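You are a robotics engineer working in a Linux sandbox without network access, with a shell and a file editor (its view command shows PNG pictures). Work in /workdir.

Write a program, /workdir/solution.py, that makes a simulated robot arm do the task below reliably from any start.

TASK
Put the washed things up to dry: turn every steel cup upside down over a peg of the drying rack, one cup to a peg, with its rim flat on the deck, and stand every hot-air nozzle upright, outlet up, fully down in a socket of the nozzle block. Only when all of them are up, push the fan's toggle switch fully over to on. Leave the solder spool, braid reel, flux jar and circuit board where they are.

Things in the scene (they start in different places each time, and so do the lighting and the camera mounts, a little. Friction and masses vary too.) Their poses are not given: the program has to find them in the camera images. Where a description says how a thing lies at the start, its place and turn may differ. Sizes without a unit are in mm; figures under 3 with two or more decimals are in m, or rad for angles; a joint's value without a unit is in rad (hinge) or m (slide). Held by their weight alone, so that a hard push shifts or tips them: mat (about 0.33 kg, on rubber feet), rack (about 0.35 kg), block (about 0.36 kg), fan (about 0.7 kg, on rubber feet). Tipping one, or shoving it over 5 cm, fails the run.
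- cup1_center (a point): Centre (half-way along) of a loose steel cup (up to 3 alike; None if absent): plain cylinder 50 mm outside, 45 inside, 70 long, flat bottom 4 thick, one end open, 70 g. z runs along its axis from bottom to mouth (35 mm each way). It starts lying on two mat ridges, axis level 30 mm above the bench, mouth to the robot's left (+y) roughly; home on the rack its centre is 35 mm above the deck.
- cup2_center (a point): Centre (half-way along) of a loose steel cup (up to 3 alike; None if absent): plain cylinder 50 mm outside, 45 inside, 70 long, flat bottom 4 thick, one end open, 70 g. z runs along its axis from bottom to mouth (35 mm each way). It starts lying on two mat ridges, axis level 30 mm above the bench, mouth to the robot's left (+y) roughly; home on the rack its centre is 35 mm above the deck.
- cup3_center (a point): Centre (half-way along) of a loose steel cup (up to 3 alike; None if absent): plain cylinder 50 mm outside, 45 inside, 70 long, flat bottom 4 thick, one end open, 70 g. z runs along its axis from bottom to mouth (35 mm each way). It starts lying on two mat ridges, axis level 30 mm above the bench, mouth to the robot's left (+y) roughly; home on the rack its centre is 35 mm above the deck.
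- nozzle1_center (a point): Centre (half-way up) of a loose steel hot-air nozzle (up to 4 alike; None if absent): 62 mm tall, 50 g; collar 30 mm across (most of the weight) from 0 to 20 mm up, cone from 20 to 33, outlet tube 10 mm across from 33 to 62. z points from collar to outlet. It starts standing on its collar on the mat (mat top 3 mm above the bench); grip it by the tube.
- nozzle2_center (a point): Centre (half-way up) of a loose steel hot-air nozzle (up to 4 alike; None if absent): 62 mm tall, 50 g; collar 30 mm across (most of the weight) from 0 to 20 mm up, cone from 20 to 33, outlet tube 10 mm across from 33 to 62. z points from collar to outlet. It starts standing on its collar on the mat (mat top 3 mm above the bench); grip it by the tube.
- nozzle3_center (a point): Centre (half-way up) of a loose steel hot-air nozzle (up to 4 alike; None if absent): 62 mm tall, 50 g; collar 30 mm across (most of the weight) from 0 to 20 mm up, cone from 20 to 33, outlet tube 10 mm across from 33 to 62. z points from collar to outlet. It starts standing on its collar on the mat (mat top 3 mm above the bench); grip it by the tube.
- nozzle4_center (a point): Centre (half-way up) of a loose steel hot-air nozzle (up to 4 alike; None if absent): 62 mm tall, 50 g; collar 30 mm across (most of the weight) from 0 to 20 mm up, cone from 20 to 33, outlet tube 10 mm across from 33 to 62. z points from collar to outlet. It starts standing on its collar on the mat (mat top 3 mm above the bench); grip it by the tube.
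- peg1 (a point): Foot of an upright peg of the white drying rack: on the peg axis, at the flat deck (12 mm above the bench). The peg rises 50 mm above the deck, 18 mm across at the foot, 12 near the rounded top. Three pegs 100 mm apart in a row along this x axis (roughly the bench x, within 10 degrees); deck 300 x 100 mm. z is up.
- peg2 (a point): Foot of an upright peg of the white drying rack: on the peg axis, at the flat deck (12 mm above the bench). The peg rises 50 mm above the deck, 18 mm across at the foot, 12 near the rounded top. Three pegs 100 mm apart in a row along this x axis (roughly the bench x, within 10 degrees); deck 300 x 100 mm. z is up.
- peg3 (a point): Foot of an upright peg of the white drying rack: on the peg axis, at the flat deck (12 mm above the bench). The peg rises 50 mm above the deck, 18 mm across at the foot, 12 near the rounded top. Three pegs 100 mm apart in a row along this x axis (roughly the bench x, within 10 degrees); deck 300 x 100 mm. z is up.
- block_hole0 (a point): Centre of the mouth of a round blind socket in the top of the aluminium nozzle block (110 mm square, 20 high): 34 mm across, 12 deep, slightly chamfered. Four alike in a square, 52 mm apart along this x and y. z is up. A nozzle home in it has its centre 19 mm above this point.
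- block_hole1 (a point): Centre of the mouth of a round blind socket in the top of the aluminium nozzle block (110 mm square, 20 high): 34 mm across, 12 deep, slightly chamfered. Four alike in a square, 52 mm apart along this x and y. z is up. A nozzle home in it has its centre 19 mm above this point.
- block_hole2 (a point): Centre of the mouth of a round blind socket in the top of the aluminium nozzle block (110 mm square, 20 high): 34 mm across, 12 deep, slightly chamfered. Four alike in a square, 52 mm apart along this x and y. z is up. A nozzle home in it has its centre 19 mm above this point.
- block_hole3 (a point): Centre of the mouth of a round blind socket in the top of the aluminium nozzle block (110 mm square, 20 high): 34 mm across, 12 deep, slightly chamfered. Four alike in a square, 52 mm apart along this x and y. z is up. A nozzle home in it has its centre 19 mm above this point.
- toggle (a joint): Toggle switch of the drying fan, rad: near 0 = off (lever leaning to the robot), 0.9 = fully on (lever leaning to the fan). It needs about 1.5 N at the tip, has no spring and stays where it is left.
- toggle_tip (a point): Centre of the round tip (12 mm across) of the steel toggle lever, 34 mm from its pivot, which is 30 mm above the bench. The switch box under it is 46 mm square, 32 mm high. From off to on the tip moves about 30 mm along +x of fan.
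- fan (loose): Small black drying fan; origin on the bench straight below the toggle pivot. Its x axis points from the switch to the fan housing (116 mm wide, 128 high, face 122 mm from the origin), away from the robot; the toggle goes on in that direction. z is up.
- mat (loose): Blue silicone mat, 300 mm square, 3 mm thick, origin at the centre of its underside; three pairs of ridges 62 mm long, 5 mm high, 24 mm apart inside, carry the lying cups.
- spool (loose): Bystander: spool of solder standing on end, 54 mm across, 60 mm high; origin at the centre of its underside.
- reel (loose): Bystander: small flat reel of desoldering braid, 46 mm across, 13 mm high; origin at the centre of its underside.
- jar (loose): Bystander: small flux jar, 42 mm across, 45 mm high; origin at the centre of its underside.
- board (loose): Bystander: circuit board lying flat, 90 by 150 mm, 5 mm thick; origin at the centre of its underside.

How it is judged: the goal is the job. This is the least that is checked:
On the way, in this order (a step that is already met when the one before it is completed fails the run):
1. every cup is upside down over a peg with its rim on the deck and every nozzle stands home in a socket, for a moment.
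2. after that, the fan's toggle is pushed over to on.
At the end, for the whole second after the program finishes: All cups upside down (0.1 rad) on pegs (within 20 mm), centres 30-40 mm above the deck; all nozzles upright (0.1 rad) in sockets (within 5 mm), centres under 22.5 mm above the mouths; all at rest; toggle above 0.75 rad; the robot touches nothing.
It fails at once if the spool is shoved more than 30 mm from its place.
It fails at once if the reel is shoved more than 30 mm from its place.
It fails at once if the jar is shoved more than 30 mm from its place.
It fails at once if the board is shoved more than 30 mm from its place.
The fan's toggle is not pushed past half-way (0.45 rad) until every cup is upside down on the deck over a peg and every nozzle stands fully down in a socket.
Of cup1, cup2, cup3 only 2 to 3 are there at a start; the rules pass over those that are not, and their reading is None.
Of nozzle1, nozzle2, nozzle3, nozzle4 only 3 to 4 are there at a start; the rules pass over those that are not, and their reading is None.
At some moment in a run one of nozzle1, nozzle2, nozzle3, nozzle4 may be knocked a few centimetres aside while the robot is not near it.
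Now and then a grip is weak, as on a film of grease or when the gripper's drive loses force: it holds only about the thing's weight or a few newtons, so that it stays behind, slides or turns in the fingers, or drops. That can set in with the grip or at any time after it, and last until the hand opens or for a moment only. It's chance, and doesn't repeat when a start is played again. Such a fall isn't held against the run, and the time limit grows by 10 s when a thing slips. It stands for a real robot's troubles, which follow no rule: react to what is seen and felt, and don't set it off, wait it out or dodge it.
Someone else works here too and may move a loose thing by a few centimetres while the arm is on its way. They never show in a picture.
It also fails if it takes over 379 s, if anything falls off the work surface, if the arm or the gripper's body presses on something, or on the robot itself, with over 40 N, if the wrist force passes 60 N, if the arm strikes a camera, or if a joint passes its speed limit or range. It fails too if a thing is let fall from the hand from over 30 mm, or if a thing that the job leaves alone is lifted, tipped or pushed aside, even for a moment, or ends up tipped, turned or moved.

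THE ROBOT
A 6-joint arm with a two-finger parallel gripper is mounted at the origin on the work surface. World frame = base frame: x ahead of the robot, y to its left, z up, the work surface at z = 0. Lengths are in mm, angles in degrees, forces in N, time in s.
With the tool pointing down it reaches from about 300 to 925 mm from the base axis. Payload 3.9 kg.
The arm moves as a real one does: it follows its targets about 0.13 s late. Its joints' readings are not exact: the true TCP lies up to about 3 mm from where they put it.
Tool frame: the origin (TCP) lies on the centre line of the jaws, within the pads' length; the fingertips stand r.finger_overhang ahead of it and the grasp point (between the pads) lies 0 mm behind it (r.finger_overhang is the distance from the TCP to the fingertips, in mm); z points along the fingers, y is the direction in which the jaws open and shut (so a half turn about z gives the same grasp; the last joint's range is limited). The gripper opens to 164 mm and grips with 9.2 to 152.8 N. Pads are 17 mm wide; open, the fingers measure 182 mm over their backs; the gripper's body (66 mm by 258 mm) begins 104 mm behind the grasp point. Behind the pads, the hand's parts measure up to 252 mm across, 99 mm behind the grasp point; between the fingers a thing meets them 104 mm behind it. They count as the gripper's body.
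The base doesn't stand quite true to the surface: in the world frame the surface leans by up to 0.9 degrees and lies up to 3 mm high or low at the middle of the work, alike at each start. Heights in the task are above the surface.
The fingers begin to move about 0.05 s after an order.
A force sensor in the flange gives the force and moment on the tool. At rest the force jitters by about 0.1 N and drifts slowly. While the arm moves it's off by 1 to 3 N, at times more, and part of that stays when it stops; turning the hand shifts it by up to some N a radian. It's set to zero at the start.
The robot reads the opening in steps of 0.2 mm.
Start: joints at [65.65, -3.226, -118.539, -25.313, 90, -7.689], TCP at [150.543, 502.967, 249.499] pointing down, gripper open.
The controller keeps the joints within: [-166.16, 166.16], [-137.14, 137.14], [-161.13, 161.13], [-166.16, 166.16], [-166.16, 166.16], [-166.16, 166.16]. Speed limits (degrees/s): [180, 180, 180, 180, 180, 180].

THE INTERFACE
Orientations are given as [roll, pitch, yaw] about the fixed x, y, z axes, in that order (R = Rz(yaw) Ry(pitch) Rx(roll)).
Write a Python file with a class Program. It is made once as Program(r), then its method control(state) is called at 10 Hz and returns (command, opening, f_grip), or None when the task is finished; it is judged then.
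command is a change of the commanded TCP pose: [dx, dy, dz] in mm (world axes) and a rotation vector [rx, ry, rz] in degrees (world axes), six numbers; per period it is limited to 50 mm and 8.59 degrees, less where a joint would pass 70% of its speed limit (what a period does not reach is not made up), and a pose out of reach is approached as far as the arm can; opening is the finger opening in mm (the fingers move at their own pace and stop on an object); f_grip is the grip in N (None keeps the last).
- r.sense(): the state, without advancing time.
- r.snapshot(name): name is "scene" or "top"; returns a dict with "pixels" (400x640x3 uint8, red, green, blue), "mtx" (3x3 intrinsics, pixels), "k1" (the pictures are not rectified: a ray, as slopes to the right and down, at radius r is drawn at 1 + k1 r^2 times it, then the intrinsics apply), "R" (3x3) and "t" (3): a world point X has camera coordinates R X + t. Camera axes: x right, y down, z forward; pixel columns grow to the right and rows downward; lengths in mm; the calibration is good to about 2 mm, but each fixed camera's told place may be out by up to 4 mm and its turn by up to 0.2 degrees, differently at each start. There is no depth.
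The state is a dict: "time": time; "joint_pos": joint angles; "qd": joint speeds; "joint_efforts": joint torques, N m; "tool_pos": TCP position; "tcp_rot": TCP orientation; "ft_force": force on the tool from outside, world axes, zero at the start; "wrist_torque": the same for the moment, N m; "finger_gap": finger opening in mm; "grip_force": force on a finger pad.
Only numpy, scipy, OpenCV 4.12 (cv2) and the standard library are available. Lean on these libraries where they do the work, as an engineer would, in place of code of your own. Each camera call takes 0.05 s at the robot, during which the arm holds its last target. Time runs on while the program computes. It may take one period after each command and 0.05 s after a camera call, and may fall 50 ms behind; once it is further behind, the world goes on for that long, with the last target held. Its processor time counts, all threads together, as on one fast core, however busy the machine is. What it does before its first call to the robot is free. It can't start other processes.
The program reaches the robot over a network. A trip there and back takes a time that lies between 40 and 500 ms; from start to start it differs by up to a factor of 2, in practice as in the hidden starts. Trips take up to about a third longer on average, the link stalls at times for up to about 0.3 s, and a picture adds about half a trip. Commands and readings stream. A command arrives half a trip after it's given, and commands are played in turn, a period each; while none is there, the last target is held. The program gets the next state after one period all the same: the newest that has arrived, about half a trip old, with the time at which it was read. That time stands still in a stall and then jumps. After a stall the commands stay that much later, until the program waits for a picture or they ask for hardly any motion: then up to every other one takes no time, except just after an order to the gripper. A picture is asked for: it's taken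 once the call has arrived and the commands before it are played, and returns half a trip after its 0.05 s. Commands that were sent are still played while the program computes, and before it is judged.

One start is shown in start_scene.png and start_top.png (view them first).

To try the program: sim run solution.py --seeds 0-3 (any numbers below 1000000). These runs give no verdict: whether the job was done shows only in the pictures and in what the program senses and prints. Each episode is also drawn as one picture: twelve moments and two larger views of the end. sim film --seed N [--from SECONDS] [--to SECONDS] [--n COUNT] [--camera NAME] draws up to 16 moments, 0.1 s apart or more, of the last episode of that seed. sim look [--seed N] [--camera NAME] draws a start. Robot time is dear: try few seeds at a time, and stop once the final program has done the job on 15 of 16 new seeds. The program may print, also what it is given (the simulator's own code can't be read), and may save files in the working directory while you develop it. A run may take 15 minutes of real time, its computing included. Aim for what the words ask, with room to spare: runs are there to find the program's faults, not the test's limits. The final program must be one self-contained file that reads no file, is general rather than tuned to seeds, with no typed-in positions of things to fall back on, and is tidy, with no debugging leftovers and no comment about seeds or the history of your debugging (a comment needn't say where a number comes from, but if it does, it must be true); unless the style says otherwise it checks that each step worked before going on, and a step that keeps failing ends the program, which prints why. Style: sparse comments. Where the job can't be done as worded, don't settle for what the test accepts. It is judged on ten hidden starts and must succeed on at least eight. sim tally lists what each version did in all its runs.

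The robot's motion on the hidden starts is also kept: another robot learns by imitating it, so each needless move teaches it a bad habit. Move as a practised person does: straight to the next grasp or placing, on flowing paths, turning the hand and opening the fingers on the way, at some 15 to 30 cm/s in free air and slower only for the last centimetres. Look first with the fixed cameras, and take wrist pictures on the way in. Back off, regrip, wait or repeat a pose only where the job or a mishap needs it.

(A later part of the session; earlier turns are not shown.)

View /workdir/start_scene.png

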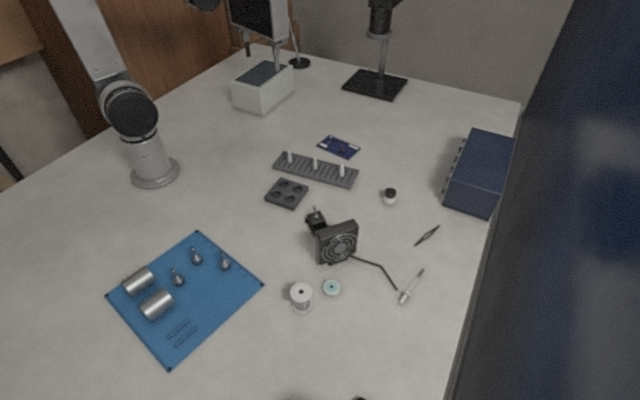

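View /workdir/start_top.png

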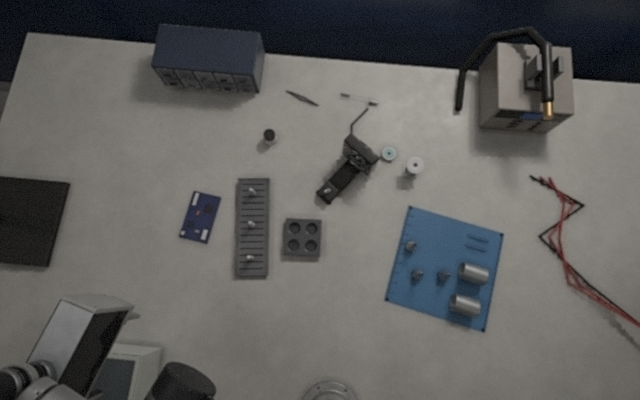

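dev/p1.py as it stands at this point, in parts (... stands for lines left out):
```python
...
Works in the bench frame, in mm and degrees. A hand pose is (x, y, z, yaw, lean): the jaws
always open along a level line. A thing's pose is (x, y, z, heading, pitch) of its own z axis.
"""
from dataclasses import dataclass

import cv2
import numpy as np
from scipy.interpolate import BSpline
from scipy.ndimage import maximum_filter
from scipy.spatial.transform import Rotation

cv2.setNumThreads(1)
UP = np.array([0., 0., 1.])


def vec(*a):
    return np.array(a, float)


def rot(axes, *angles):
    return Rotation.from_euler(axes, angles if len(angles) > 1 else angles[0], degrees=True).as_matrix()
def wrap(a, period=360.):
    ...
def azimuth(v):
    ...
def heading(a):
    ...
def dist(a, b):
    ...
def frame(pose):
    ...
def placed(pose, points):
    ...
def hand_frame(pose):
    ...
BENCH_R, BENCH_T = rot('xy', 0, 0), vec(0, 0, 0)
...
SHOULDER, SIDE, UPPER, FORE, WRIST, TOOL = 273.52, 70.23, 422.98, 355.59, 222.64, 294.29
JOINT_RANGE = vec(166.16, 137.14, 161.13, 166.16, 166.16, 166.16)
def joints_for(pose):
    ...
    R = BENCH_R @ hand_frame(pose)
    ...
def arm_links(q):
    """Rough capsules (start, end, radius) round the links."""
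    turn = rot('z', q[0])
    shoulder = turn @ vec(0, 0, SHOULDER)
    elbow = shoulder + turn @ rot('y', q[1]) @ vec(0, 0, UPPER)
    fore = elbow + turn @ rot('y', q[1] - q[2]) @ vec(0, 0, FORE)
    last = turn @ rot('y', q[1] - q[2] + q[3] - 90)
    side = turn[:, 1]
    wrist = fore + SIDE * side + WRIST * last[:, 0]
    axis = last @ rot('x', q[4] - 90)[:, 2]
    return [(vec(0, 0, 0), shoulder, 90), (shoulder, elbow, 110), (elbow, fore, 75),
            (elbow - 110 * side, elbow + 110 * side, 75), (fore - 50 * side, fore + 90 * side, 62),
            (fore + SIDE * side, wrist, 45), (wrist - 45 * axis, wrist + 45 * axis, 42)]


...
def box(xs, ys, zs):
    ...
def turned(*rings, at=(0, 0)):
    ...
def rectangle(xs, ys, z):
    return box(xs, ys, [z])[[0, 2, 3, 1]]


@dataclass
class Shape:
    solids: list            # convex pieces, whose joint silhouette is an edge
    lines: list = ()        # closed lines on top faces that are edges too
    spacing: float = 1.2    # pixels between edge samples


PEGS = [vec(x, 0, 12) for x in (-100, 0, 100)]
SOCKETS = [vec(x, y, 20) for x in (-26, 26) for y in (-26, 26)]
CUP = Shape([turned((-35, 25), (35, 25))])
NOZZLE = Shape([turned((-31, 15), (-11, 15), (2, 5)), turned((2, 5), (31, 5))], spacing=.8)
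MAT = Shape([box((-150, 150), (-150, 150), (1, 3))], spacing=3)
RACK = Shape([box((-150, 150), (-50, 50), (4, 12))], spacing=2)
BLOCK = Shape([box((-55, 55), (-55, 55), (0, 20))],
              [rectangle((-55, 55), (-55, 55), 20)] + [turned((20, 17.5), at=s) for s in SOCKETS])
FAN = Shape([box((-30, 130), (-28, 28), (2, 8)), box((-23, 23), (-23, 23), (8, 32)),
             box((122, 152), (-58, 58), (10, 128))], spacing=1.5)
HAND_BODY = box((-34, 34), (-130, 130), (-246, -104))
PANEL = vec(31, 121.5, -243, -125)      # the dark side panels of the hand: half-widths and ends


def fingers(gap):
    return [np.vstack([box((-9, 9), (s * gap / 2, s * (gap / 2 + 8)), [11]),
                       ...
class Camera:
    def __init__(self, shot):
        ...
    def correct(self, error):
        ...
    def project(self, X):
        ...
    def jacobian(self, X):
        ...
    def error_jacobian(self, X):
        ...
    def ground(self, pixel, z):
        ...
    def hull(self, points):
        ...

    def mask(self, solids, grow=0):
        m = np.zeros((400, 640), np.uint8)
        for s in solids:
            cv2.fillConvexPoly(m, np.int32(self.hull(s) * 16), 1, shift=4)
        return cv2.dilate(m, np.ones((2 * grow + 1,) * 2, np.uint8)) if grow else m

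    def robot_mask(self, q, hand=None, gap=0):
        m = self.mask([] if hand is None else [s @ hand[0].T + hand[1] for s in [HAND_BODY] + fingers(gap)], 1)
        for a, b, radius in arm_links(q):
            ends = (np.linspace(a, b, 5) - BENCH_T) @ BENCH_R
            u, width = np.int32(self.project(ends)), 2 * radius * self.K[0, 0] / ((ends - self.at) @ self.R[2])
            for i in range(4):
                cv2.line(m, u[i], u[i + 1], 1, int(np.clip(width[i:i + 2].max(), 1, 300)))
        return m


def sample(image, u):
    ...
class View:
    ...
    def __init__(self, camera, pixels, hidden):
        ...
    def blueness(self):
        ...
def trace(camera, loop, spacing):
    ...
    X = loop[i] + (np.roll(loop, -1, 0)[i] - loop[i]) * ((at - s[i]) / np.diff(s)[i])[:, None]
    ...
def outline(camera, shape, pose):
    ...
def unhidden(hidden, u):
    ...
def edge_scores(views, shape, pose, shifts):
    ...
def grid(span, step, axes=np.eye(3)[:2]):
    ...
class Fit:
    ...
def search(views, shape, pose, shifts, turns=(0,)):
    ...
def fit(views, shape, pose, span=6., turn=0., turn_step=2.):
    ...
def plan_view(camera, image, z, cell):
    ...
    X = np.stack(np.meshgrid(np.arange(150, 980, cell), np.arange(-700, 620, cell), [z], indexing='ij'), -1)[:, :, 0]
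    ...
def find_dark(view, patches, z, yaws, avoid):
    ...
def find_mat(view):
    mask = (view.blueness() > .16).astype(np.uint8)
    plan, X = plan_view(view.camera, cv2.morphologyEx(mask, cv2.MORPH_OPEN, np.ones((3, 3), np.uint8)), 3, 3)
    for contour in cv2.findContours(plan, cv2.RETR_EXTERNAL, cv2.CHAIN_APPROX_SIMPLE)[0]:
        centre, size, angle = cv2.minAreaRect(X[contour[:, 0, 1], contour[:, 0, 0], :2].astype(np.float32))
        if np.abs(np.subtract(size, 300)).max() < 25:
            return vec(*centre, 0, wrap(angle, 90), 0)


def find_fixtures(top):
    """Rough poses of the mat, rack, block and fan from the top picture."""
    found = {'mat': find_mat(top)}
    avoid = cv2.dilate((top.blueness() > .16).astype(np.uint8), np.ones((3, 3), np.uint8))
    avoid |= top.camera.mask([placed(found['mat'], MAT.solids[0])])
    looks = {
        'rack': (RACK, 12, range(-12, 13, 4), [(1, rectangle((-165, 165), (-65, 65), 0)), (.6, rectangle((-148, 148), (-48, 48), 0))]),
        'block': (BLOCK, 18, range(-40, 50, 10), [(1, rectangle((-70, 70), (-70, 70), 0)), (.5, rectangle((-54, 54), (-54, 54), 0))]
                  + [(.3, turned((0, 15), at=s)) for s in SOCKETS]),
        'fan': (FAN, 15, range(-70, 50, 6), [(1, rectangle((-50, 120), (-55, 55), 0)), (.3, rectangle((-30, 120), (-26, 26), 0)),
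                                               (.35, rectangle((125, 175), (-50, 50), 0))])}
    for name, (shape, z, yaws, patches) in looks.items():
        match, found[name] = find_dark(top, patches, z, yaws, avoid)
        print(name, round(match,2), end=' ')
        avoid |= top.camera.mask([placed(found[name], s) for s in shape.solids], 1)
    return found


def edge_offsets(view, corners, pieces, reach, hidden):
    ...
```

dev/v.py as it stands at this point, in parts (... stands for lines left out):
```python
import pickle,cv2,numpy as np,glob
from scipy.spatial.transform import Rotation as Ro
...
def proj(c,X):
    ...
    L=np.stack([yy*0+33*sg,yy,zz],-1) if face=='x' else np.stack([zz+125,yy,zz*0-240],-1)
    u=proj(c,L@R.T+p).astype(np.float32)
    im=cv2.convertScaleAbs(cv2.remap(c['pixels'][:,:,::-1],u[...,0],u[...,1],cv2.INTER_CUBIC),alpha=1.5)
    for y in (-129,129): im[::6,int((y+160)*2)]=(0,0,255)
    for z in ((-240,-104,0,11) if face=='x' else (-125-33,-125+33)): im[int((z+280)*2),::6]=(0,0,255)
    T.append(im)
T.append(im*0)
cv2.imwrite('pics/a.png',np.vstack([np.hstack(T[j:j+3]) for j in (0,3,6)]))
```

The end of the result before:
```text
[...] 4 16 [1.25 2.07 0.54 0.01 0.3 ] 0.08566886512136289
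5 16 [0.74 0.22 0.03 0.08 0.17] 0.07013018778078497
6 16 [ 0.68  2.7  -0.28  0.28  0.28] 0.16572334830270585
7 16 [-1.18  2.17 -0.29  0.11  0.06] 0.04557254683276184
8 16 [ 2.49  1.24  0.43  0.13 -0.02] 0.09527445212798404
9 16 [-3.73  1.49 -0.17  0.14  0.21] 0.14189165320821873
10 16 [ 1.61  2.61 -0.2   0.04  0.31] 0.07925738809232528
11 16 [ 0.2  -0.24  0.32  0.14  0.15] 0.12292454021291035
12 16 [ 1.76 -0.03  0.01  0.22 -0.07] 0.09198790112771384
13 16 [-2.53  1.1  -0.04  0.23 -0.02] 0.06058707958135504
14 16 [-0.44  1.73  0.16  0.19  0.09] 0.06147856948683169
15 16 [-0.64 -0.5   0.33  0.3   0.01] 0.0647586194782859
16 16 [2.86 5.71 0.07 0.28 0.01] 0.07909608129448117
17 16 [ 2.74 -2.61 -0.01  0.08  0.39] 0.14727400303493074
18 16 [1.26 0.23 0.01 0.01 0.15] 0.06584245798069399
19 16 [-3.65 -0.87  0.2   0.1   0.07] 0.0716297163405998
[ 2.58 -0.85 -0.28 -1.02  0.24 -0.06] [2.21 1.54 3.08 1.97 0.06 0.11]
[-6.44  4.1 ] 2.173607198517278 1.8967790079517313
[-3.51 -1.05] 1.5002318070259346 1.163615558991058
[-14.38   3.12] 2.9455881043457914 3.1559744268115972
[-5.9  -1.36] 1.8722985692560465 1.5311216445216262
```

```bash
cd /workdir; python3 - <<'E'
s=open('dev/p1.py').read()
s=s.replace("from scipy.interpolate import BSpline\nfrom scipy.ndimage import maximum_filter\n","from scipy.ndimage import maximum_filter, minimum_filter1d\n")
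s=s.replace("        print(name, round(match,2), end=' ')\n","""        if match < .55:
            raise Stop(f'cannot find the {name}')
""")
s=s.replace("""            return vec(*centre, 0, wrap(angle, 90), 0)
""","""            return vec(*centre, 0, wrap(angle, 90), 0)
    raise Stop('cannot find the mat')
""")
s=s.replace("def vec(*a):","class Stop(Exception):\n    pass\n\n\ndef vec(*a):")
s=s.replace("""RACK = Shape([box((-150, 150), (-50, 50), (4, 12))], spacing=2)""","""RACK = Shape([box((-150, 150), (-50, 50), (2, 12))],
             [rectangle((x - 3.3, x + 3.3), (-35, 35), 12) for x in range(-130, 131, 20)], spacing=2)""")
s=s.replace("""FAN = Shape([box((-30, 130), (-28, 28), (2, 8)), box((-23, 23), (-23, 23), (8, 32)),
             box((122, 152), (-58, 58), (10, 128))], spacing=1.5)""","""FAN = Shape([box((-29, 130), (-28, 28), (1, 12)), box((-23, 23), (-23, 23), (8, 32)),
             box((122, 152), (-58, 58), (13, 128))], [rectangle((-23, 23), (-23, 23), 32)], spacing=1.5)
FIXTURES = {'mat': MAT, 'rack': RACK, 'block': BLOCK, 'fan': FAN}
# What stands out from the mat's blue in a standing nozzle: its sides mirror the mat.
NOZZLE_SHOULDER = Shape([turned((-13, 14))], spacing=.6)""")
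s+='''

def steel_share(view, mat):
    """How much of each pixel on the mat is steel, and where that can be told."""
    on = view.camera.mask([placed(mat, rectangle((-146, 146), (-146, 146), 3))]) & (1 - view.hidden)
    # Shadows lower the plain blue and highlights the relative blue; only steel lowers both.
    lack = [1 - b / np.maximum(cv2.dilate(cv2.GaussianBlur(b, (0, 0), 1) * on, np.ones((31, 31), np.uint8)), .05)
            for b in ()]
    for b in view.blue, view.blueness():
        level = cv2.morphologyEx(cv2.GaussianBlur(b, (0, 0), 1) * on, cv2.MORPH_CLOSE, np.ones((31, 31), np.uint8))
        lack.append(1 - b / np.maximum(level, .05))
    return np.minimum(*lack).clip(0, 1) * on, on


def fit_steel(view, steel, shape, pose, turns=(0,)):
    """Best pose nearby by the steel's outline against the mat."""
    share, on = steel
    smooth, inner = cv2.GaussianBlur(share, (0, 0), 1), cv2.erode(on, np.ones((3, 3), np.uint8))
    slopes = cv2.merge([cv2.Scharr(smooth, -1, dx, 1 - dx, scale=-1 / 32) * inner for dx in (1, 0)])
    for shifts, tries in (grid(9, 1.5), turns), (grid(1.5, .25), (0,)):
        fits = []
        for turn in tries:
            p = pose + vec(0, 0, 0, turn, 0)
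            u, n = outline(view.camera, shape, p)
            flux = (sample(slopes, u + (shifts @ view.camera.jacobian(p[:3]).T)[:, None]) * n).sum(-1).mean(1)
            fits.append(Fit(p + np.r_[shifts[flux.argmax()], 0, 0], flux.max(), unhidden(1 - inner, u).mean()))
        best = max(fits, key=lambda f: f.score)
        pose = best.pose
    return best


def things_on_mat(top, mat):
    """Lying cups and standing nozzles, as (shape, pose)."""
    steel = steel_share(top, mat)
    share, found = steel[0].copy(), []
    plan, X = plan_view(top.camera, share, 30, 2)
    depth = 2 * cv2.distanceTransform((plan > .5).astype(np.uint8), cv2.DIST_L2, 5)
    count, labels, stats, _ = cv2.connectedComponentsWithStats((depth > 14).astype(np.uint8))
    for i in range(1, count):
        if stats[i, cv2.CC_STAT_AREA] > 60:
            pose = fit_steel(top, steel, CUP, vec(*X[labels == i].mean(0), mat[3] + 90, 90)).pose
            share[top.camera.mask([placed(pose, CUP.solids[0])], 2) > 0] = 0
            found.append((CUP, pose))
    plan, X = plan_view(top.camera, cv2.GaussianBlur(share, (0, 0), 2), 21, 2)
    for x, y, _ in X[(plan == maximum_filter(plan, 17)) & (plan > .22)]:
        found.append((NOZZLE, fit_steel(top, steel, NOZZLE_SHOULDER, vec(x, y, 34, 0, 0)).pose))
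    return found


class Calibration:
    """Kalman filter for both cameras' errors, from the mat seen by both and from the hand's panels."""

    def __init__(self, cameras):
        self.cameras = cameras
        self.error, self.cov = np.zeros(12), np.diag(np.tile([2.3] * 3 + [.0018] * 3, 2) ** 2)

    def row(self, camera, X, direction):
        h = np.zeros((2, 6))
        h[self.cameras.index(camera)] = direction @ camera.error_jacobian(X)
        return h.ravel()

    def update(self, rows, spread, noise):
        """Rows are (camera terms, nuisance terms, pixels); returns the nuisance estimate."""
        H, N, z = map(np.array, zip(*rows))
        C = np.diag(np.square(spread))
        S = H @ self.cov @ H.T + N @ C @ N.T + noise ** 2 * np.eye(len(z))
        w = np.linalg.solve(S, z)
        if z @ w > 25 + 3 * len(z):
            return np.zeros(len(spread))
        self.error += self.cov @ H.T @ w
        self.cov -= self.cov @ H.T @ np.linalg.solve(S, H @ self.cov)
        for camera, e in zip(self.cameras, self.error.reshape(2, 6)):
            camera.correct(e)
        return C @ N.T @ w

    def use_mat(self, views, poses):
        rows, mat = [], poses[0]
        for k, (view, pose) in enumerate(zip(views, poses)):
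            cam = view.camera
            for X, n, out in edge_offsets(view, placed(pose, rectangle((-150, 150), (-150, 150), 2)), 2, 3, view.hidden):
                common, J = placed(mat, (X - pose[:3]) @ frame(pose)), n @ cam.jacobian(X)
                rows.append((self.row(cam, X, n), [*J[:2], J @ np.cross(UP, common - mat[:3]), k, 1 - k],
                             out + n @ (cam.project(X) - cam.project(common))))
        x, y, turn, *_ = self.update(rows, [20, 20, .2, .3, .3], .15)
        return mat + vec(x, y, 0, np.degrees(turn), 0)

    def use_block(self, poses):
        rows = [(self.row(cam, pose[:3] + 20 * UP, d), (d @ cam.jacobian(pose[:3]))[:2],
                 d @ (cam.project(pose[:3] + 20 * UP) - cam.project(poses[0][:3] + 20 * UP)))
                for cam, pose in zip(self.cameras, poses) for d in np.eye(2)]
        self.update(rows, [20, 20], .25)

    def use_hand(self, view, q, hand):
        cam, (R, p) = view.camera, hand
        towards = cam.at - p + 184 * R[:, 2]
        facing = towards @ R[:, 0] / np.linalg.norm(towards)
        if abs(facing) < .35:
            return
        corners = box([np.sign(facing) * PANEL[0]], (-PANEL[1], PANEL[1]), PANEL[2:])[[0, 2, 3, 1]] @ R.T + p
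        behind = np.linalg.norm((arm_links(q)[-2][0] - BENCH_T) @ BENCH_R - cam.at) > np.linalg.norm(towards) + 60
        hidden = np.zeros_like(view.hidden) if behind else cam.robot_mask(q, links=slice(0, -1))
        edges = edge_offsets(view, corners, 2, 4, hidden)
        if len(edges) >= 4:
            self.update([(self.row(cam, X, n), [*(n @ cam.jacobian(X)), 1], out) for X, n, out in edges],
                        [.8, .8, .8, .3], .25)


# ---------------------------------------------------------------- moving

SPEED, TURN_SPEED, JOINT_SPEED, ACCELERATION = 280., 72., 95., 650.
METRIC = vec(1, 1, 1, 2.5, 2.5)


def reachable(pose, margin=5.):
    q = joints_for(pose)
    return bool((np.abs(q) < JOINT_RANGE - margin).all() and 20 < q[4] < 160)


def unwound(pose):
    """The same pose, its yaw counted as the last joint has to turn."""
    q = joints_for(pose)
    return vec(*pose[:3], q[0] - q[5] + wrap(pose[3] - q[0] + q[5]), pose[4])


def bend(a, corner, b):
    t = np.linspace(0, 1, 14)[:, None]
    return (1 - t) ** 2 * a + 2 * t * (1 - t) * corner + t * t * b


def raised(pose, z):
    return vec(*pose[:2], z, *pose[3:])


def arch(start, goal, clear, level):
    """Straight up to the height clear, then over at the height level and down to the goal."""
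    a, b = raised(start, max(level, start[2])), raised(goal, max(level, goal[2]))
    cut = min(.5, 130 / max(np.linalg.norm((b - a) * METRIC), 1))
    path = np.vstack([start, bend(raised(start, max(clear, start[2])), a, a + cut * (b - a))[:-1],
                      np.linspace(a + cut * (b - a), b - cut * (b - a), 30)[:-1], bend(b - cut * (b - a), b, goal)])
    # Swing wide of the arm's own base.
    radius = np.hypot(*path[:, :2].T)
    t = (path - start)[:, :2] @ (goal - start)[:2] / max(dist(goal, start), 1) ** 2
    lack = max(min(430, radius[0], radius[-1]) - radius.min(), 0)
    path[:, :2] *= (1 + lack * 4 * t * (1 - t) / radius)[:, None]
    return path


def timed(path, speed=SPEED):
    """The poses, one a period, that run along a path. speed may be a function of the poses."""
    s = np.r_[0, np.cumsum(np.linalg.norm(np.diff(path, axis=0) * METRIC, axis=1) + 1e-9)]
    at = np.linspace(0, s[-1], int(np.clip(s[-1] / .7, 8, 130)))
    ds, P = at[1], np.column_stack([np.interp(at, s, c) for c in path.T])
    Q = np.array([joints_for(p) for p in P])
    if not (np.abs(Q) < JOINT_RANGE - 1).all() or np.abs(np.diff(Q, axis=0)).max() > 60:
        raise Stop('a move would leave the range of a joint')
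    rate = np.gradient(P, ds, axis=0)
    curve = np.linalg.norm(np.gradient(rate * METRIC, ds, axis=0), axis=1)
    v = 1 / np.max([np.linalg.norm(rate[:, :3], axis=1) / (speed(P) if callable(speed) else speed),
                    np.hypot(*rate[:, 3:].T) / TURN_SPEED, np.sqrt(curve / (1.5 * ACCELERATION)) + 1e-4,
                    np.abs(np.gradient(Q, ds, axis=0)).max(1) / JOINT_SPEED], axis=0)
    v = minimum_filter1d(v, 3)
    v[[0, -1]] = 0
    v = np.sqrt((v ** 2 + 2 * ACCELERATION * np.abs(at - at[:, None])).min(1))
    t = np.r_[0, np.cumsum(2 * ds / (v[1:] + v[:-1]))]
    ticks = np.linspace(0, t[-1], int(t[-1] / .1) + 2)
    i = np.searchsorted(t, ticks).clip(1, len(t) - 1) - 1
    dt = ticks - t[i]
    gone = at[i] + v[i] * dt + (v[i + 1] - v[i]) / np.diff(t)[i] * dt * dt / 2
    return np.column_stack([np.interp(gone, s, c) for c in path.T])
'''
s=s.replace("""    lack = [1 - b / np.maximum(cv2.dilate(cv2.GaussianBlur(b, (0, 0), 1) * on, np.ones((31, 31), np.uint8)), .05)
            for b in ()]
""","    lack = []\n")
s=s.replace("def robot_mask(self, q, hand=None, gap=0):","def robot_mask(self, q, hand=None, gap=0, links=slice(None)):").replace("in arm_links(q):\n            ends","in arm_links(q)[links]:\n            ends")
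open('dev/p1.py','w').write(s)
E
cat > dev/p2.py <<'E'


# ---------------------------------------------------------------- the job

FIRM, LIGHT = 25., 10.      # grips, N; in the light one a thing slides before the arm can press hard
TOUCH = 3.5                 # N
FLANGE = 250.               # from the TCP back to the force sensor


@dataclass(eq=False)
class Thing:
    shape: Shape
    pose: np.ndarray
    start: np.ndarray
    slot: int = None        # its peg or socket, once it is there
    tries: int = 0

    @property
    def name(self):
        return 'cup' if self.shape is CUP else 'nozzle'

    @property
    def lying(self):
        return 45 < self.pose[4] < 135

    @property
    def width(self):
        return 50 if self.shape is CUP else 10

    @property
    def opening(self):
        return self.width + 24

    @property
    def top(self):
        return placed(self.pose, np.vstack(self.shape.solids))[:, 2].max()

    def solids(self):
        return [placed(self.pose, s) for s in self.shape.solids]


@dataclass
class Plan:
    pick: np.ndarray
    place: np.ndarray
    goal: np.ndarray
    slot: int
    cost: float


def hand_points(gap):
    fine = np.r_[np.arange(11, -50, -10), -70, -100]
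    return np.vstack([box((-8.5, 0, 8.5), (s * gap / 2, s * (gap / 2 + 9)), fine) for s in (-1, 1)]
                     + [box((-34, 34), np.linspace(-130, 130, 12), (-104, -140, -180, -246))])


def box_distance(points, corners):
    return np.linalg.norm(np.maximum(np.maximum(corners.min(0) - points, points - corners.max(0)), 0), axis=1)


def rod_distance(points, radius, low, high):
    return np.hypot((np.hypot(*points[:, :2].T) - radius).clip(0),
                    np.maximum(low - points[:, 2], points[:, 2] - high).clip(0))


class Program:
    def __init__(self, r):
        self.r = r
        self.cameras, self.fixtures, self.things = {}, {}, []
        self.opening, self.grip = 164., FIRM
        self.aim = np.zeros(3)      # what touch has taught about the sockets' place
        self.steps = self.job()
        self.sent = None

    def control(self, state):
        self.state = state
        if self.sent is None:
            self.take_over()
        try:
            next(self.steps)
        except StopIteration:
            return None
        except Stop as why:
            print('Stopped:', why)
            return None
        R, p = BENCH_R @ hand_frame(self.pose), BENCH_R @ self.pose[:3] + BENCH_T
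        command = np.r_[p - self.sent[1], Rotation.from_matrix(R @ self.sent[0].T).as_rotvec(degrees=True)]
        self.sent = R, p
        return command, self.opening, self.grip

    # ---- the arm

    def hand(self):
        return BENCH_R.T @ rot('xyz', *self.state['tcp_rot']), (self.state['tool_pos'] - BENCH_T) @ BENCH_R

    def take_over(self):
        self.sent = rot('xyz', *self.state['tcp_rot']), np.array(self.state['tool_pos'])
        R, p = self.hand()
        yaw = azimuth(R[:, 1]) + 90
        self.pose = unwound(vec(*p, yaw, np.degrees(np.arctan2(-R[:, 2] @ heading(yaw), -R[2, 2]))))

    def wrench(self):
        return np.r_[self.state['ft_force'] @ BENCH_R, 1000 * self.state['wrist_torque'] @ BENCH_R]

    def hold(self, periods, until=lambda: False):
        for _ in range(periods):
            if until():
                return True
            yield
        return until()

    def mean_wrench(self, periods):
        total = 0
        for _ in range(periods):
            yield
            total = total + self.wrench()
        return total / periods

    def follow(self, path, speed=SPEED, until=lambda: False):
        """Runs along a path; brakes and returns True as soon as until() holds."""
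        poses = timed(np.asarray(path), speed)
        for i in range(1, len(poses)):
            if until():
                if dist(poses[i], self.pose) > 4:
                    for share in .6, .9:
                        self.pose = poses[i - 1] + share * (poses[i] - poses[i - 1])
                        yield
                return True
            self.pose = poses[i]
            yield
        return False

    def arrived(self):
        return np.linalg.norm(self.hand()[1] - self.pose[:3]) < .5

    def cruise_level(self, goal, below, level):
        """The lowest height from level up at which the hand and its load pass over the fan."""
        fan = self.fixtures['fan']
        for z in np.arange(level, level + 100, 15):
            points = np.vstack([hand_points(self.opening), box((-30, 30), (-30, 30), [below])])
            sweep = np.vstack([points @ hand_frame(p).T + p[:3]
                               for p in np.linspace(raised(self.pose, z), raised(goal, z), 20)])
            if box_distance((sweep - fan[:3]) @ frame(fan), FAN.solids[2]).min() > 18:
                break
        return z

    def travel(self, goal, clear, level, below=11, until=lambda: False):
        level = self.cruise_level(goal, below, level)
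        return (yield from self.follow(arch(self.pose, goal, clear, level), until=until))

    # ---- seeing

    def look(self, name):
        shot = self.r.snapshot(name)
        self.state = self.r.sense()
        camera = self.cameras.setdefault(name, Camera(shot))
        q, hand = self.state['joint_pos'], self.hand()
        view = View(camera, shot['pixels'], camera.robot_mask(q, hand, self.state['finger_gap']))
        if self.things:
            top = self.cameras['top']
            poses = list(self.fixtures.values()) + [t.pose for t in self.things]
            pixels = [top.project(p[:3]) for p in poses]
            self.calibration.use_hand(view, q, hand)
            for pose, pixel in zip(poses, pixels):
                pose[:3] = top.ground(pixel, pose[2])
        return view

    def survey(self):
        self.first = views = [self.look('top'), self.look('scene')]
        self.calibration = Calibration([v.camera for v in views])
        rough = find_fixtures(views[0])
        mat = fit(views[:1], MAT, rough['mat'], 8, 4).pose
        mat = self.calibration.use_mat(views, [mat, fit(views[1:], MAT, mat, 16).pose])
        block = fit(views[:1], BLOCK, rough['block'], 10, 8).pose
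        self.calibration.use_block([block, fit(views[1:], BLOCK, block, 6).pose])
        self.fixtures = {'mat': mat}
        for name in 'rack', 'block', 'fan':
            self.fixtures[name] = fit(views, FIXTURES[name], rough[name], 10, 6).pose
        self.things = [Thing(shape, pose, pose.copy()) for shape, pose in things_on_mat(views[0], mat)]
        cups = sum(t.shape is CUP for t in self.things)
        if not (2 <= cups <= 3 and 3 <= len(self.things) - cups <= 4):
            raise Stop(f'see {cups} cups and {len(self.things) - cups} nozzles')

    def in_sight(self, name, thing):
        camera = self.cameras[name]
        hidden = camera.robot_mask(joints_for(self.pose), (hand_frame(self.pose), self.pose[:3]), self.opening)
        return unhidden(hidden, outline(camera, thing.shape, thing.pose)[0]).mean()

    def check_fixture(self, name, view):
        """Follows a fixture that has been moved."""
        shape, pose = FIXTURES[name], self.fixtures[name]
        here = search([view], shape, pose, grid(2, 1))
        there = search([view], shape, pose, grid(60, 3))
        self.note('fixture', name, here.score, there.score, here.seen, here.pose - pose)
        if there.score > here.score + .1 and there.seen > .4:
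            there = search([view], shape, there.pose, grid(15, 3), range(-21, 22, 3))
            self.fixtures[name] = fit([view], shape, there.pose, 4, 2).pose
            print(f'The {name} has been moved.')

    def note(self, *a):
        pass

    def confirm(self, thing):
        """Looks whether the thing is still there."""
        if self.in_sight('top', thing) > .9:
            view = self.look('top')
            shape = thing.shape if thing.lying else NOZZLE_SHOULDER
            found = fit_steel(view, steel_share(view, self.fixtures['mat']), shape, thing.pose)
            self.note('confirm top', thing.name, found.score, found.seen, found.pose - thing.pose)
            if found.score > .05:
                thing.pose = found.pose
                return True
        else:
            view = self.look('scene')
            found = fit([view], thing.shape, thing.pose, 6)
            self.note('confirm scene', thing.name, found.score, found.seen, found.pose - thing.pose)
            return found.score > .33 and dist(found.pose, thing.pose) < 6.5
        return False

    # ---- planning

    def slots(self, shape):
        if shape is CUP:
            return [vec(*p + 35 * UP, 0, 180) for p in placed(self.fixtures['rack'], PEGS)]
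        return [vec(*p + 19 * UP, 0, 0) for p in placed(self.fixtures['block'], SOCKETS)]

    def clearance(self, pose, thing):
        points = hand_points(thing.opening) @ hand_frame(pose).T + pose[:3]
        gaps = [30.]
        for name in 'rack', 'block', 'fan':
            local = (points - self.fixtures[name][:3]) @ frame(self.fixtures[name])
            gaps += [box_distance(local, s).min() for s in FIXTURES[name].solids]
            if name == 'fan':
                gaps.append(rod_distance(local + (8, 0, 0), 14, 30, 68).min())
            if name == 'rack':
                gaps += [rod_distance(local - peg, 9, 0, 50).min() for peg in PEGS]
        for other in self.things:
            if other is not thing:
                local = (points - other.pose[:3]) @ frame(other.pose)
                rods = [(25, -35, 35)] if other.shape is CUP else [(15, -31, -6), (5, -6, 31)]
                gaps += [rod_distance(local, *rod).min() for rod in rods]
        return min(gaps)

    def grasps(self, thing):
        """Hand poses that grip the thing, each with the thing's pitch in the hand's plane."""
        pose, cup = thing.pose, thing.shape is CUP
        axis = frame(pose)[:, 2]
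        if thing.lying:
            ways = [(pose[3] + turn, sign * pose[4], lean) for turn, sign in ((0, 1), (180, -1))
                    for lean in (-45, -30, 0, 30, 45)]
        else:
            ways = [(yaw, pose[4], lean) for yaw in range(-180, 180, 15) for lean in ((-45, 45) if cup else (0,))]
        for yaw, pitch, lean in ways:
            grasp = vec(0, 0, 0, yaw, lean)
            if cup:
                grasp[:3] = pose[:3] - 5 * axis + (6 if pose[2] > 29 else 2) * hand_frame(grasp)[:, 2]
            elif thing.lying:
                grasp[:3] = pose[:3] + 21 * axis + 3 * UP
            else:
                grasp[:3] = pose[:3] + 27 * UP
            if reachable(grasp) and reachable(grasp + vec(0, 0, 90, 0, 0)):
                yield unwound(grasp), pitch

    def plan(self, thing, goals):
        """The easiest way to take the thing to one of the goals, given as (slot, pose)."""
        plans = []
        for pick, pitch in self.grasps(thing):
            room = self.clearance(pick, thing)
            cost = .3 * abs(pick[3] - self.pose[3]) + 25 * max(10 - room, 0) + self.blocks_view(pick)
            held = (thing.pose[:3] - pick[:3]) @ hand_frame(pick)
            for slot, goal in goals:
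                if goal[4] == 90:
                    ways = [(goal[3], 90), (goal[3] + 180, -90)]
                else:
                    ways = [(pick[3] + turn, goal[4]) for turn in (0, -15, 15, -30, 30, -60, 60, -100, 100, -140, 140, 180)]
                for yaw, end in ways:
                    place = vec(0, 0, 0, yaw, wrap(pick[4] + end - pitch))
                    if abs(place[4]) <= 60 and room > 0:
                        place[:3] = goal[:3] - hand_frame(place) @ held
                        plans.append(Plan(pick, place, goal, slot, cost + .5 * abs(wrap(yaw - pick[3]))
                                          + 4 * max(abs(place[4]) - 45, 0) + .05 * dist(pick, place)))
        best = None
        for plan in sorted(plans, key=lambda p: p.cost):
            if best and plan.cost >= best.cost:
                break
            if reachable(plan.place) and reachable(plan.place + vec(0, 0, 90, 0, 0)):
                plan.place, room = unwound(plan.place), self.clearance(plan.place, thing)
                plan.cost += 25 * max(6 - room, 0) + (100 if abs(plan.place[3] - plan.pick[3]) > 180 else 0)
                if room > 1 and (best is None or plan.cost < best.cost):
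                    best = plan
        return best

    def blocks_view(self, pose):
        """An upright hand hides least when its broad side faces the scene camera."""
        return 0 if pose[4] else abs(wrap(pose[3] - azimuth(self.cameras['scene'].at - pose[:3]), 180))

    def free_slots(self, thing):
        taken = [t.slot for t in self.things if t.shape is thing.shape]
        free = [(i, pose) for i, pose in enumerate(self.slots(thing.shape)) if i not in taken]
        if thing.shape is CUP:
            return free
        # Far sockets first: they hide none of the others from the scene camera.
        return [max(free, key=lambda f: dist(f[1], self.cameras['scene'].at))]

    # ---- handling

    def holding(self, thing):
        return self.state['finger_gap'] > .7 * thing.width

    def hover(self, thing, pick):
        return raised(pick, max(thing.top, 66) + 23)

    def pick_up(self, thing, pick):
        yield from self.follow([self.pose, *bend(self.pose, raised(pick, self.pose[2] - 8), raised(pick, self.pose[2] - 20)), pick], 130)
        self.opening, self.grip = 0., FIRM
        yield from self.hold(4)
        yield from self.hold(12, lambda: self.state['finger_gap'] < thing.width + 1.5 and self.state['grip_force'] > .5
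                             or not self.holding(thing))
        self.note('grip', self.state['finger_gap'], self.state['grip_force'])
        return abs(self.state['finger_gap'] - thing.width) < 3

    def lower(self, thing, bottom, creep_from, speed, rest):
        """Goes down until the thing touches; returns the height at which it did, or None."""
        free = []

        def touched():
            if self.wrench()[2] - rest[2] > TOUCH:
                free.append(self.hand()[1][2])
            return bool(free) or not self.holding(thing)

        def pace(P):
            return np.where(P[:, 2] > creep_from, 110, speed)

        yield from self.follow([self.pose, raised(self.pose, bottom)], pace, touched)
        yield from self.hold(10, lambda: touched() or self.arrived())
        return free[0] if free else None

    def let_go(self, thing):
        self.opening = thing.opening
        yield from self.hold(3)

    def set_cup_down(self, thing, place):
        rest = self.wrench()
        self.grip = LIGHT
        z = yield from self.lower(thing, place[2] - 1.5, place[2] + 5, 18, rest)
        if z is None and self.holding(thing):
            z = yield from self.lower(thing, place[2] - 6, place[2], 10, rest)
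        self.note('cup touch', None if z is None else z - place[2], place, self.wrench() - rest)
        return z

    def seat_nozzle(self, thing, place):
        rest, home = self.wrench(), place[2]
        self.grip = LIGHT
        for attempt in range(4):
            z = yield from self.lower(thing, home - 1.2, home + 15, 7 if attempt else 13, rest)
            if z is None and self.holding(thing):
                z = yield from self.lower(thing, home - 4, home, 8, rest)
            self.note('nozzle touch', None if z is None else z - home, self.pose, self.wrench() - rest)
            if z is None or z < home + 5:
                return z
            # It stands on the socket's edge: the moment tells on which side.
            yield from self.hold(4)
            w = (yield from self.mean_wrench(3)) - rest
            force, below = w[:3], -(FLANGE * -hand_frame(self.pose)[:, 2] + (self.pose[2] - 20) * UP)
            moment = w[3:] - np.cross(below, force)
            side = vec(-moment[1], moment[0], 0) / max(force[2], 1)
            self.note('rim', w, side)
            slid = max(z - self.pose[2] - .5, 0)
            home -= slid
            step = -3.5 * side / max(np.linalg.norm(side), 1)
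            self.aim += step / 2
            yield from self.follow([self.pose, self.pose + vec(0, 0, 2.5, 0, 0), self.pose + vec(*step[:2], 2.5, 0, 0)], 25)
            rest = rest
        raise Stop('the nozzle does not go in')

    def transfer(self, thing):
        plan = self.plan(thing, self.free_slots(thing))
        if plan is None:
            raise Stop(f'no way to grip a {thing.name}')
        self.note('plan', thing.name, plan.pick, plan.place, plan.slot)
        yield from self.approach(self.hover(thing, plan.pick), thing.opening)
        before = thing.pose.copy()
        if not self.confirm(thing):
            self.look('top'), self.look('scene')
            raise Stop('moved')
        plan.pick[:3] += thing.pose[:3] - before[:3]
        if not (yield from self.pick_up(thing, plan.pick)):
            raise Stop('no grip')
        cup = thing.shape is CUP
        offset = plan.place - plan.goal
        lost = lambda: not self.holding(thing)
        place = self.slots(thing.shape)[plan.slot] + offset
        over = place + vec(0, 0, 64 if cup else 34, 0, 0)
        if (yield from self.travel(over, plan.pick[2] + (50 if cup else 55), 140, 56, lost)):
            yield from self.hold(10)
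            self.look('top'), self.look('scene')
            raise Stop('lost')
        view = self.look('scene')
        self.check_fixture('rack' if cup else 'block', view)
        self.dev_hover()
        goal = self.slots(thing.shape)[plan.slot]
        place = goal + offset + (0 if cup else np.r_[self.aim, 0, 0])
        yield from self.follow([self.pose, raised(place, self.pose[2] - 1)], 80)
        z = yield from (self.set_cup_down if cup else self.seat_nozzle)(thing, place)
        yield from self.let_go(thing)
        thing.pose, thing.slot = goal, plan.slot
        self.beside = thing.top

    def dev_hover(self):
        pass

    def approach(self, goal, opening):
        """Lifts the open fingers clear, and sets them on the way to the goal."""
        clear = self.beside + 17

        def on_the_way():
            if self.pose[2] > clear:
                self.opening = opening

        yield from self.travel(goal, clear, max(clear + 25, 118), until=on_the_way)

    def switch_on(self):
        fan = self.fixtures['fan']
        ways = [vec(*placed(fan, (-42, 0, 66)), fan[3] + turn, 0) for turn in (0, 180)]
        start = min((unwound(w) for w in ways if reachable(w)), key=lambda w: abs(w[3] - self.pose[3]))
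        yield from self.approach(raised(start, 90), 3)
        self.check_fixture('fan', self.look('scene'))
        fan = self.fixtures['fan']
        at = lambda x, z=66: vec(*placed(fan, (x, 0, z)), *start[3:])
        yield from self.follow([self.pose, *bend(at(-42, 80), at(-42), at(-33))], 80)
        rest = self.wrench()

        def log():
            self.note('push', (self.hand()[1] - fan[:3]) @ frame(fan), (self.wrench() - rest)[:3] @ frame(fan))

        yield from self.follow([self.pose, at(2)], 25, log)
        yield from self.hold(8, log)
        yield from self.follow([self.pose, *bend(at(-3), at(-15), at(-15, 120))], 120)
        yield from self.hold(3)
        self.look('top'), self.look('scene')

    def job(self):
        self.survey()
        self.beside = 0
        while todo := [t for t in self.things if t.slot is None]:
            yield from self.transfer(min(todo, key=lambda t: (t.shape is not CUP, dist(t.pose, self.pose))))
        yield from self.switch_on()
E
cat > dev/wrap.py <<'E'

import pickle as _pk, time as _tm
np.set_printoptions(precision=2,suppress=True,linewidth=200)
_P=Program
class _R:
    def __init__(s,r,o): s.r=r; s.o=o
    def sense(s): return s.r.sense()
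    def snapshot(s,n):
        x=s.r.snapshot(n); o=s.o
        o.pics.append(dict(name=n,shot=x,state=s.r.sense(),pose=getattr(o,'pose',None),things=[(t.name,t.pose.copy(),t.slot) for t in o.things],fix={k:v.copy() for k,v in o.fixtures.items()},err=o.calibration.error.copy() if hasattr(o,'calibration') else None))
        return x
class Program(_P):
    def __init__(s,r):
        s.pics=[];s.log=[];s.notes=[];s.slow=[]; super().__init__(_R(r,s))
    def note(s,*a):
        s.notes.append((s.state['time'],)+a)
        print('%.1f'%s.state['time'],*[round(float(x),2) if isinstance(x,(float,np.floating)) else x for x in a])
    def dev_hover(s):
        if EXTRA: s.look('top')
    def save(s):
        f='/workdir/data/r_%d.pkl'%(1000*abs(s.pics[0]['shot']['t'][0])); print(f,'slow',s.slow)
        _pk.dump(dict(pics=s.pics,log=s.log,notes=s.notes),open(f,'wb'))
    def control(s,st):
        t=_tm.process_time()
        try: c=super().control(st)
        except Exception:
            import traceback; print(traceback.format_exc()); c=None
        t=_tm.process_time()-t
        if t>.13: s.slow.append((round(st['time'],1),round(t,2)))
        s.log.append((st,s.pose.copy(),s.opening,s.grip))
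        if c is None: s.save()
        return c
E
(cat dev/p1.py dev/p2.py; echo "EXTRA=1"; cat dev/wrap.py) > dev/run.py; sim run dev/run.py --seeds 0
```

```text
seed 0: ran (18.04 s, 0.71 s of it while the program computed)
  peaks (forces smoothed over 0.04 s; joint_speed as a share of its limit): {'wrist_N': 23.72, 'joint_speed': 0.39}
  printed:
    0.7 plan cup [ 424.36 -189.62   25.76   93.03  -45.  ] [442.72 367.06  47.76  93.03  45.  ] 1
    5.3 confirm top cup 0.14 1.0 [ 0.75 -0.5   0.    0.    0.  ]
    6.5 grip 49.69 25.0
    9.9 fixture rack 0.3 0.3 1.0 [ 0. -1.  0.  0.  0.]
    11.9 cup touch 2.33 [443.82 366.19  47.76  93.03  45.  ] [   -4.3     -1.42    18.1  -3642.02   765.06  -909.72]
    12.2 plan cup [ 621.36 -196.3    25.76   93.03  -45.  ] [543.73 361.83  47.76  93.03  45.  ] 2
    15.8 confirm scene cup 0.33 0.2 [-6.8  2.8  0.   0.   0. ]
    Stopped: moved
    /workdir/data/r_79029.pkl slow [(0.0, 0.67)]
seed 0 drawn, picture: /workdir/pics/film_25_0.png
1 run
```

```bash
cd /workdir; cat > dev/show.py <<'E'
import sys,pickle; sys.path.insert(0,'dev')
exec(open('dev/p1.py').read())
d=pickle.load(open(sys.argv[1],'rb')); idx=eval(sys.argv[2]); Z=float(sys.argv[3]) if len(sys.argv)>3 else 1.6
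T=[]
for i in idx:
    if i>=len(d['pics']): break
    p=d['pics'][i]; c=Camera(p['shot']); st=p['state']
    if p['err'] is not None: c.correct(p['err'].reshape(2,6)[int(p['name']=='scene')])
    hand=BENCH_R.T@rot('xyz',*st['tcp_rot']),(st['tool_pos']-BENCH_T)@BENCH_R
    m=c.robot_mask(st['joint_pos'],hand,st['finger_gap'])
    u0=c.project(vec(520,0,40))-vec(320,200)/Z
    im=cv2.convertScaleAbs(cv2.warpAffine(p['shot']['pixels'][:,:,::-1],np.array([[Z,0,-Z*u0[0]],[0,Z,-Z*u0[1]]]),(640,400),flags=2),alpha=1.4)
    for k in cv2.findContours(m,cv2.RETR_LIST,1)[0]: cv2.polylines(im,[np.int32((k-u0)*Z)],True,(0,255,0))
    for n,q,s in p['things']:
        for u in outline(c,CUP if n=='cup' else NOZZLE,q)[0][::2]: cv2.circle(im,np.int32((u-u0)*Z+.5),0,(0,0,255))
    cv2.putText(im,'%d t=%.1f'%(i,st['time']),(5,20),0,.6,(0,255,255),2); T.append(im)
while len(T)%3: T.append(im*0)
cv2.imwrite('pics/a.png',np.vstack([np.hstack(T[j:j+3]) for j in range(0,len(T),3)]))
E
python3 dev/show.py data/r_79029.pkl "range(2,8)" 1.3
```

View /workdir/pics/a.png

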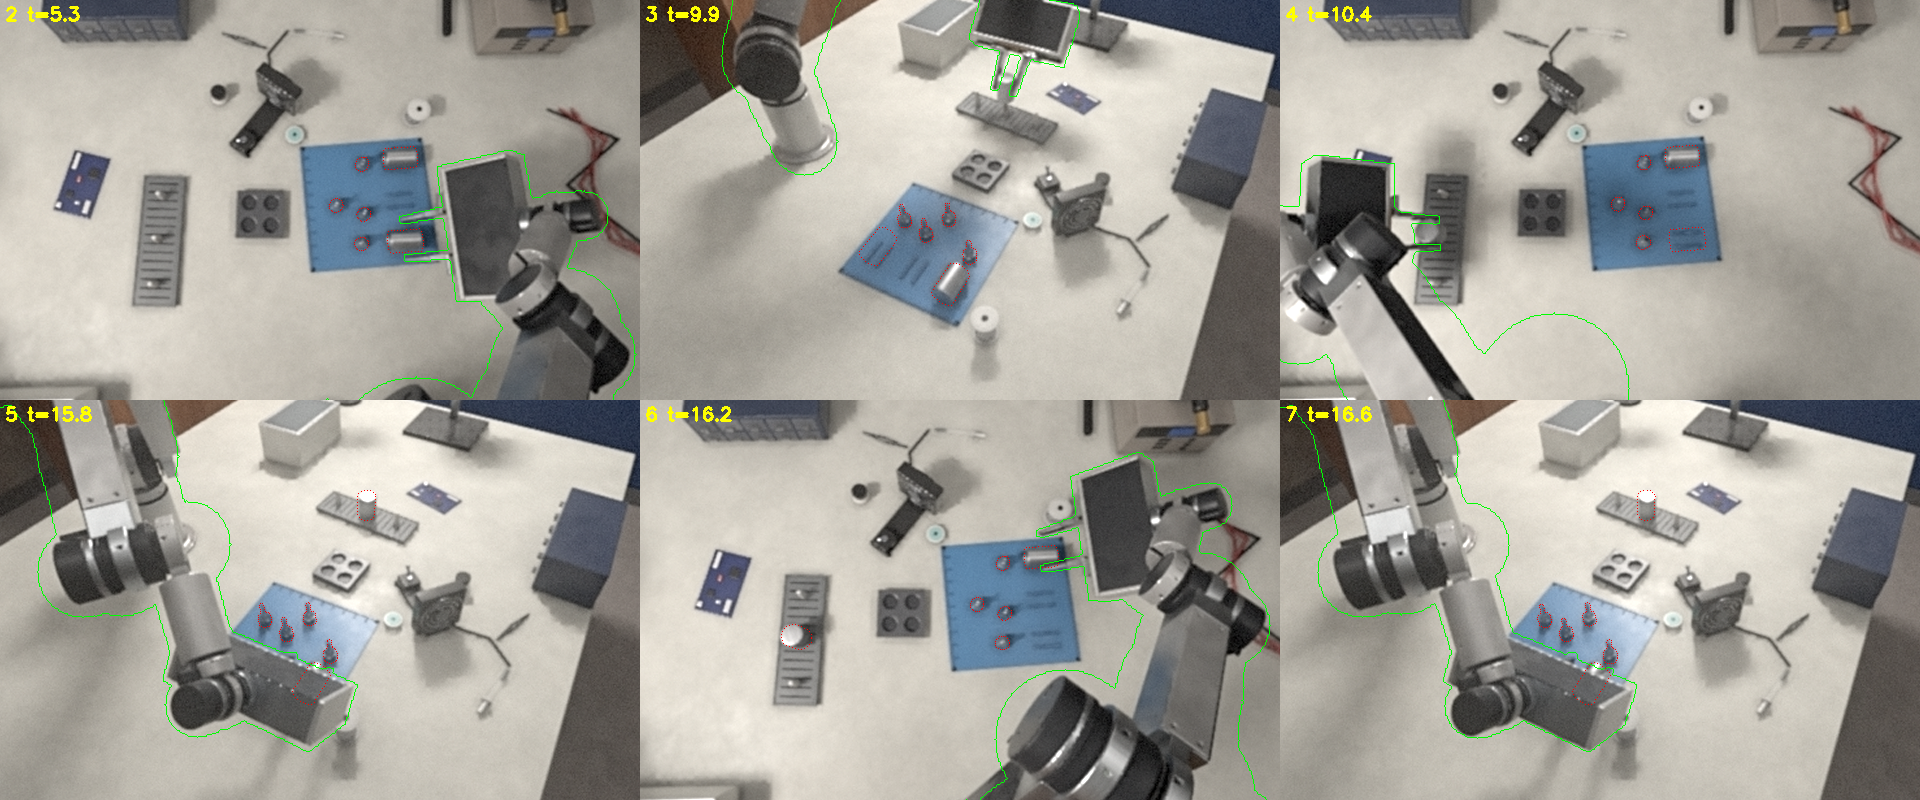

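```bash
cd /workdir; python3 - <<'E'
s=open('dev/p1.py').read()
s=s.replace("(elbow, fore, 75),\n            (elbow - 110 * side, elbow + 110 * side, 75)","(elbow, fore, 62),\n            (elbow - 90 * side, elbow + 90 * side, 72)").replace("wrist + 45 * axis, 42","wrist + 55 * axis, 42")
open('dev/p1.py','w').write(s)
s=open('dev/p2.py').read()
s=s.replace("""        return raised(pick, max(thing.top, 66) + 23)""","""        return raised(pick, max(thing.top, 66) + 23) + np.r_[heading(pick[3]) * pick[4] * .7, 0, 0]""")
s=s.replace("""[self.pose, *bend(self.pose, raised(pick, self.pose[2] - 8), raised(pick, self.pose[2] - 20)), pick], 130)""","""bend(self.pose, raised(pick, (self.pose[2] + pick[2]) / 2), pick), 130)""")
s=s.replace("self.in_sight('top', thing) > .9","self.in_sight('top', thing) > (.7 if thing.lying else .95)")
open('dev/p2.py','w').write(s)
E
(cat dev/p1.py dev/p2.py; echo "EXTRA=1"; cat dev/wrap.py) > dev/run.py; sim run dev/run.py --seeds 0-1
```

```text
seed 0: ran (47.73 s, 0.77 s of it while the program computed)
  peaks (forces smoothed over 0.04 s; joint_speed as a share of its limit): {'wrist_N': 24.03, 'joint_speed': 0.42}
  printed:
    0.7 plan cup [ 424.36 -189.62   25.76   93.03  -45.  ] [442.72 367.06  47.76  93.03  45.  ] 1
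    5.3 confirm top cup 0.13 1.0 [ 0.25 -0.75  0.    0.    0.  ]
    6.7 grip 49.69 25.0
    10.1 fixture rack 0.3 0.3 1.0 [ 0. -1.  0.  0.  0.]
    12.3 cup touch 0.01 [444.61 364.67  47.76  93.03  45.  ] [   -3.98    -1.26    13.47 -2719.37   476.85  -664.39]
    12.6 plan cup [ 620.06 -196.08   25.76   93.03  -45.  ] [544.51 360.3   47.76  93.03  45.  ] 2
    16.2 confirm top cup 0.13 0.91 [-2.   -0.25  0.    0.    0.  ]
    17.6 grip 49.69 25.0
    21.0 fixture rack 0.35 0.34 1.0 [ 1. -2.  0.  0.  0.]
    23.0 cup touch 1.96 [544.99 360.33  47.76  93.03  45.  ] [   -2.74    -0.91     6.94 -1566.3    264.97  -465.68]
    23.3 plan nozzle [513.7  -41.61  61.   120.     0.  ] [471.74 163.89  66.   120.     0.  ] 1
    26.3 confirm scene nozzle 0.59 1.0 [-0.4 -2.7  0.   0.   0. ]
    27.4 grip 9.11 24.97
    29.7 fixture block 0.55 0.55 1.0 [ 0. -1.  0.  0.  0.]
    33.0 nozzle touch -1.7 [472.17 165.    62.   120.     0.  ] [ -0.88  -0.01   4.37 -97.88 244.46   0.17]
    33.4 plan nozzle [423.41 -94.73  61.   135.     0.  ] [524.14 163.18  66.   135.     0.  ] 3
    35.6 confirm scene nozzle 0.51 1.0 [ 3.6 -2.3  0.   0.   0. ]
    36.6 grip 9.11 24.97
    39.0 fixture block 0.56 0.55 1.0 [ 0. -2.  0.  0.  0.]
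    40.7 nozzle touch 9.94 [524.14 163.18  70.39 135.     0.  ] [ -2.19   0.02   7.61  76.15 613.47 -16.78]
    41.4 rim [  -5.38    1.26   20.33  363.3  1508.18   -8.73] [ 5.34 -0.7   0.  ]
    41.8 nozzle touch 11.91 [520.67 163.64  72.89 135.     0.  ] [  -5.53    1.23   20.36  351.78 1514.99   -3.3 ]
    42.5 rim [   1.51   -0.33   -0.75  101.96 -273.81    6.63] [-183.43  201.33    0.  ]
    43.9 nozzle touch 12.72 [523.03 161.05  69.28 135.     0.  ] [ -2.19   1.17   8.42 391.54 684.13 -27.99]
    44.6 rim [  -4.14    3.03   18.13  843.66 1114.46   -5.36] [ 6.94 -3.46  0.  ]
    45.0 nozzle touch 15.03 [519.9  162.61  71.78 135.     0.  ] [  -4.27    2.99   18.18  843.49 1124.12    5.72]
    45.7 rim [   1.19   -0.46   -0.21   70.25 -276.2     7.63] [-81.74 210.57   0.  ]
    Stopped: the nozzle does not go in
    /workdir/data/r_79029.pkl slow [(0.0, 0.72)]
seed 1: ran (32.87 s, 0.74 s of it while the program computed)
  peaks (forces smoothed over 0.04 s; joint_speed as a share of its limit): {'wrist_N': 5.87, 'joint_speed': 0.51}
  printed:
    0.7 plan cup [ 687.43 -103.54   25.76  125.52  -45.  ] [548.12 295.37  47.76 125.52  45.  ] 2
    5.3 confirm top cup 0.14 0.95 [0.25 0.   0.   0.   0.  ]
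    6.7 grip 49.69 25.0
    9.5 fixture rack 0.39 0.4 1.0 [ 2. -2.  0.  0.  0.]
    12.3 cup touch -4.37 [545.76 294.17  47.76 125.52  45.  ] [  -0.05   -1.26    3.89 -685.7  -333.75  -89.79]
    12.7 plan cup [ 612.64 -165.09   25.76  -54.48   45.  ] [446.41 282.85  47.76 -54.48 -45.  ] 1
    16.5 confirm top cup 0.14 1.0 [1.5  0.75 0.   0.   0.  ]
    17.8 grip 50.56 1.64
    20.8 fixture rack 0.33 0.34 1.0 [ 2. -1.  0.  0.  0.]
    23.7 cup touch None [445.71 282.79  47.76 -54.48 -45.  ] [ 0.2   0.7  -0.44  7.73  7.2  -3.85]
    24.0 plan cup [ 530.71 -215.83   25.76  -54.48   45.  ] [346.35 271.47  47.76 -54.48 -45.  ] 0
    27.4 confirm top cup 0.13 1.0 [-0.25 -0.25  0.    0.    0.  ]
    28.7 grip 49.69 25.01
    Stopped: lost
    /workdir/data/r_101550.pkl slow [(0.0, 0.7)]
seed 0 drawn, picture: /workdir/pics/film_27_0.png
seed 1 drawn, picture: /workdir/pics/film_27_1.png
2 run
```

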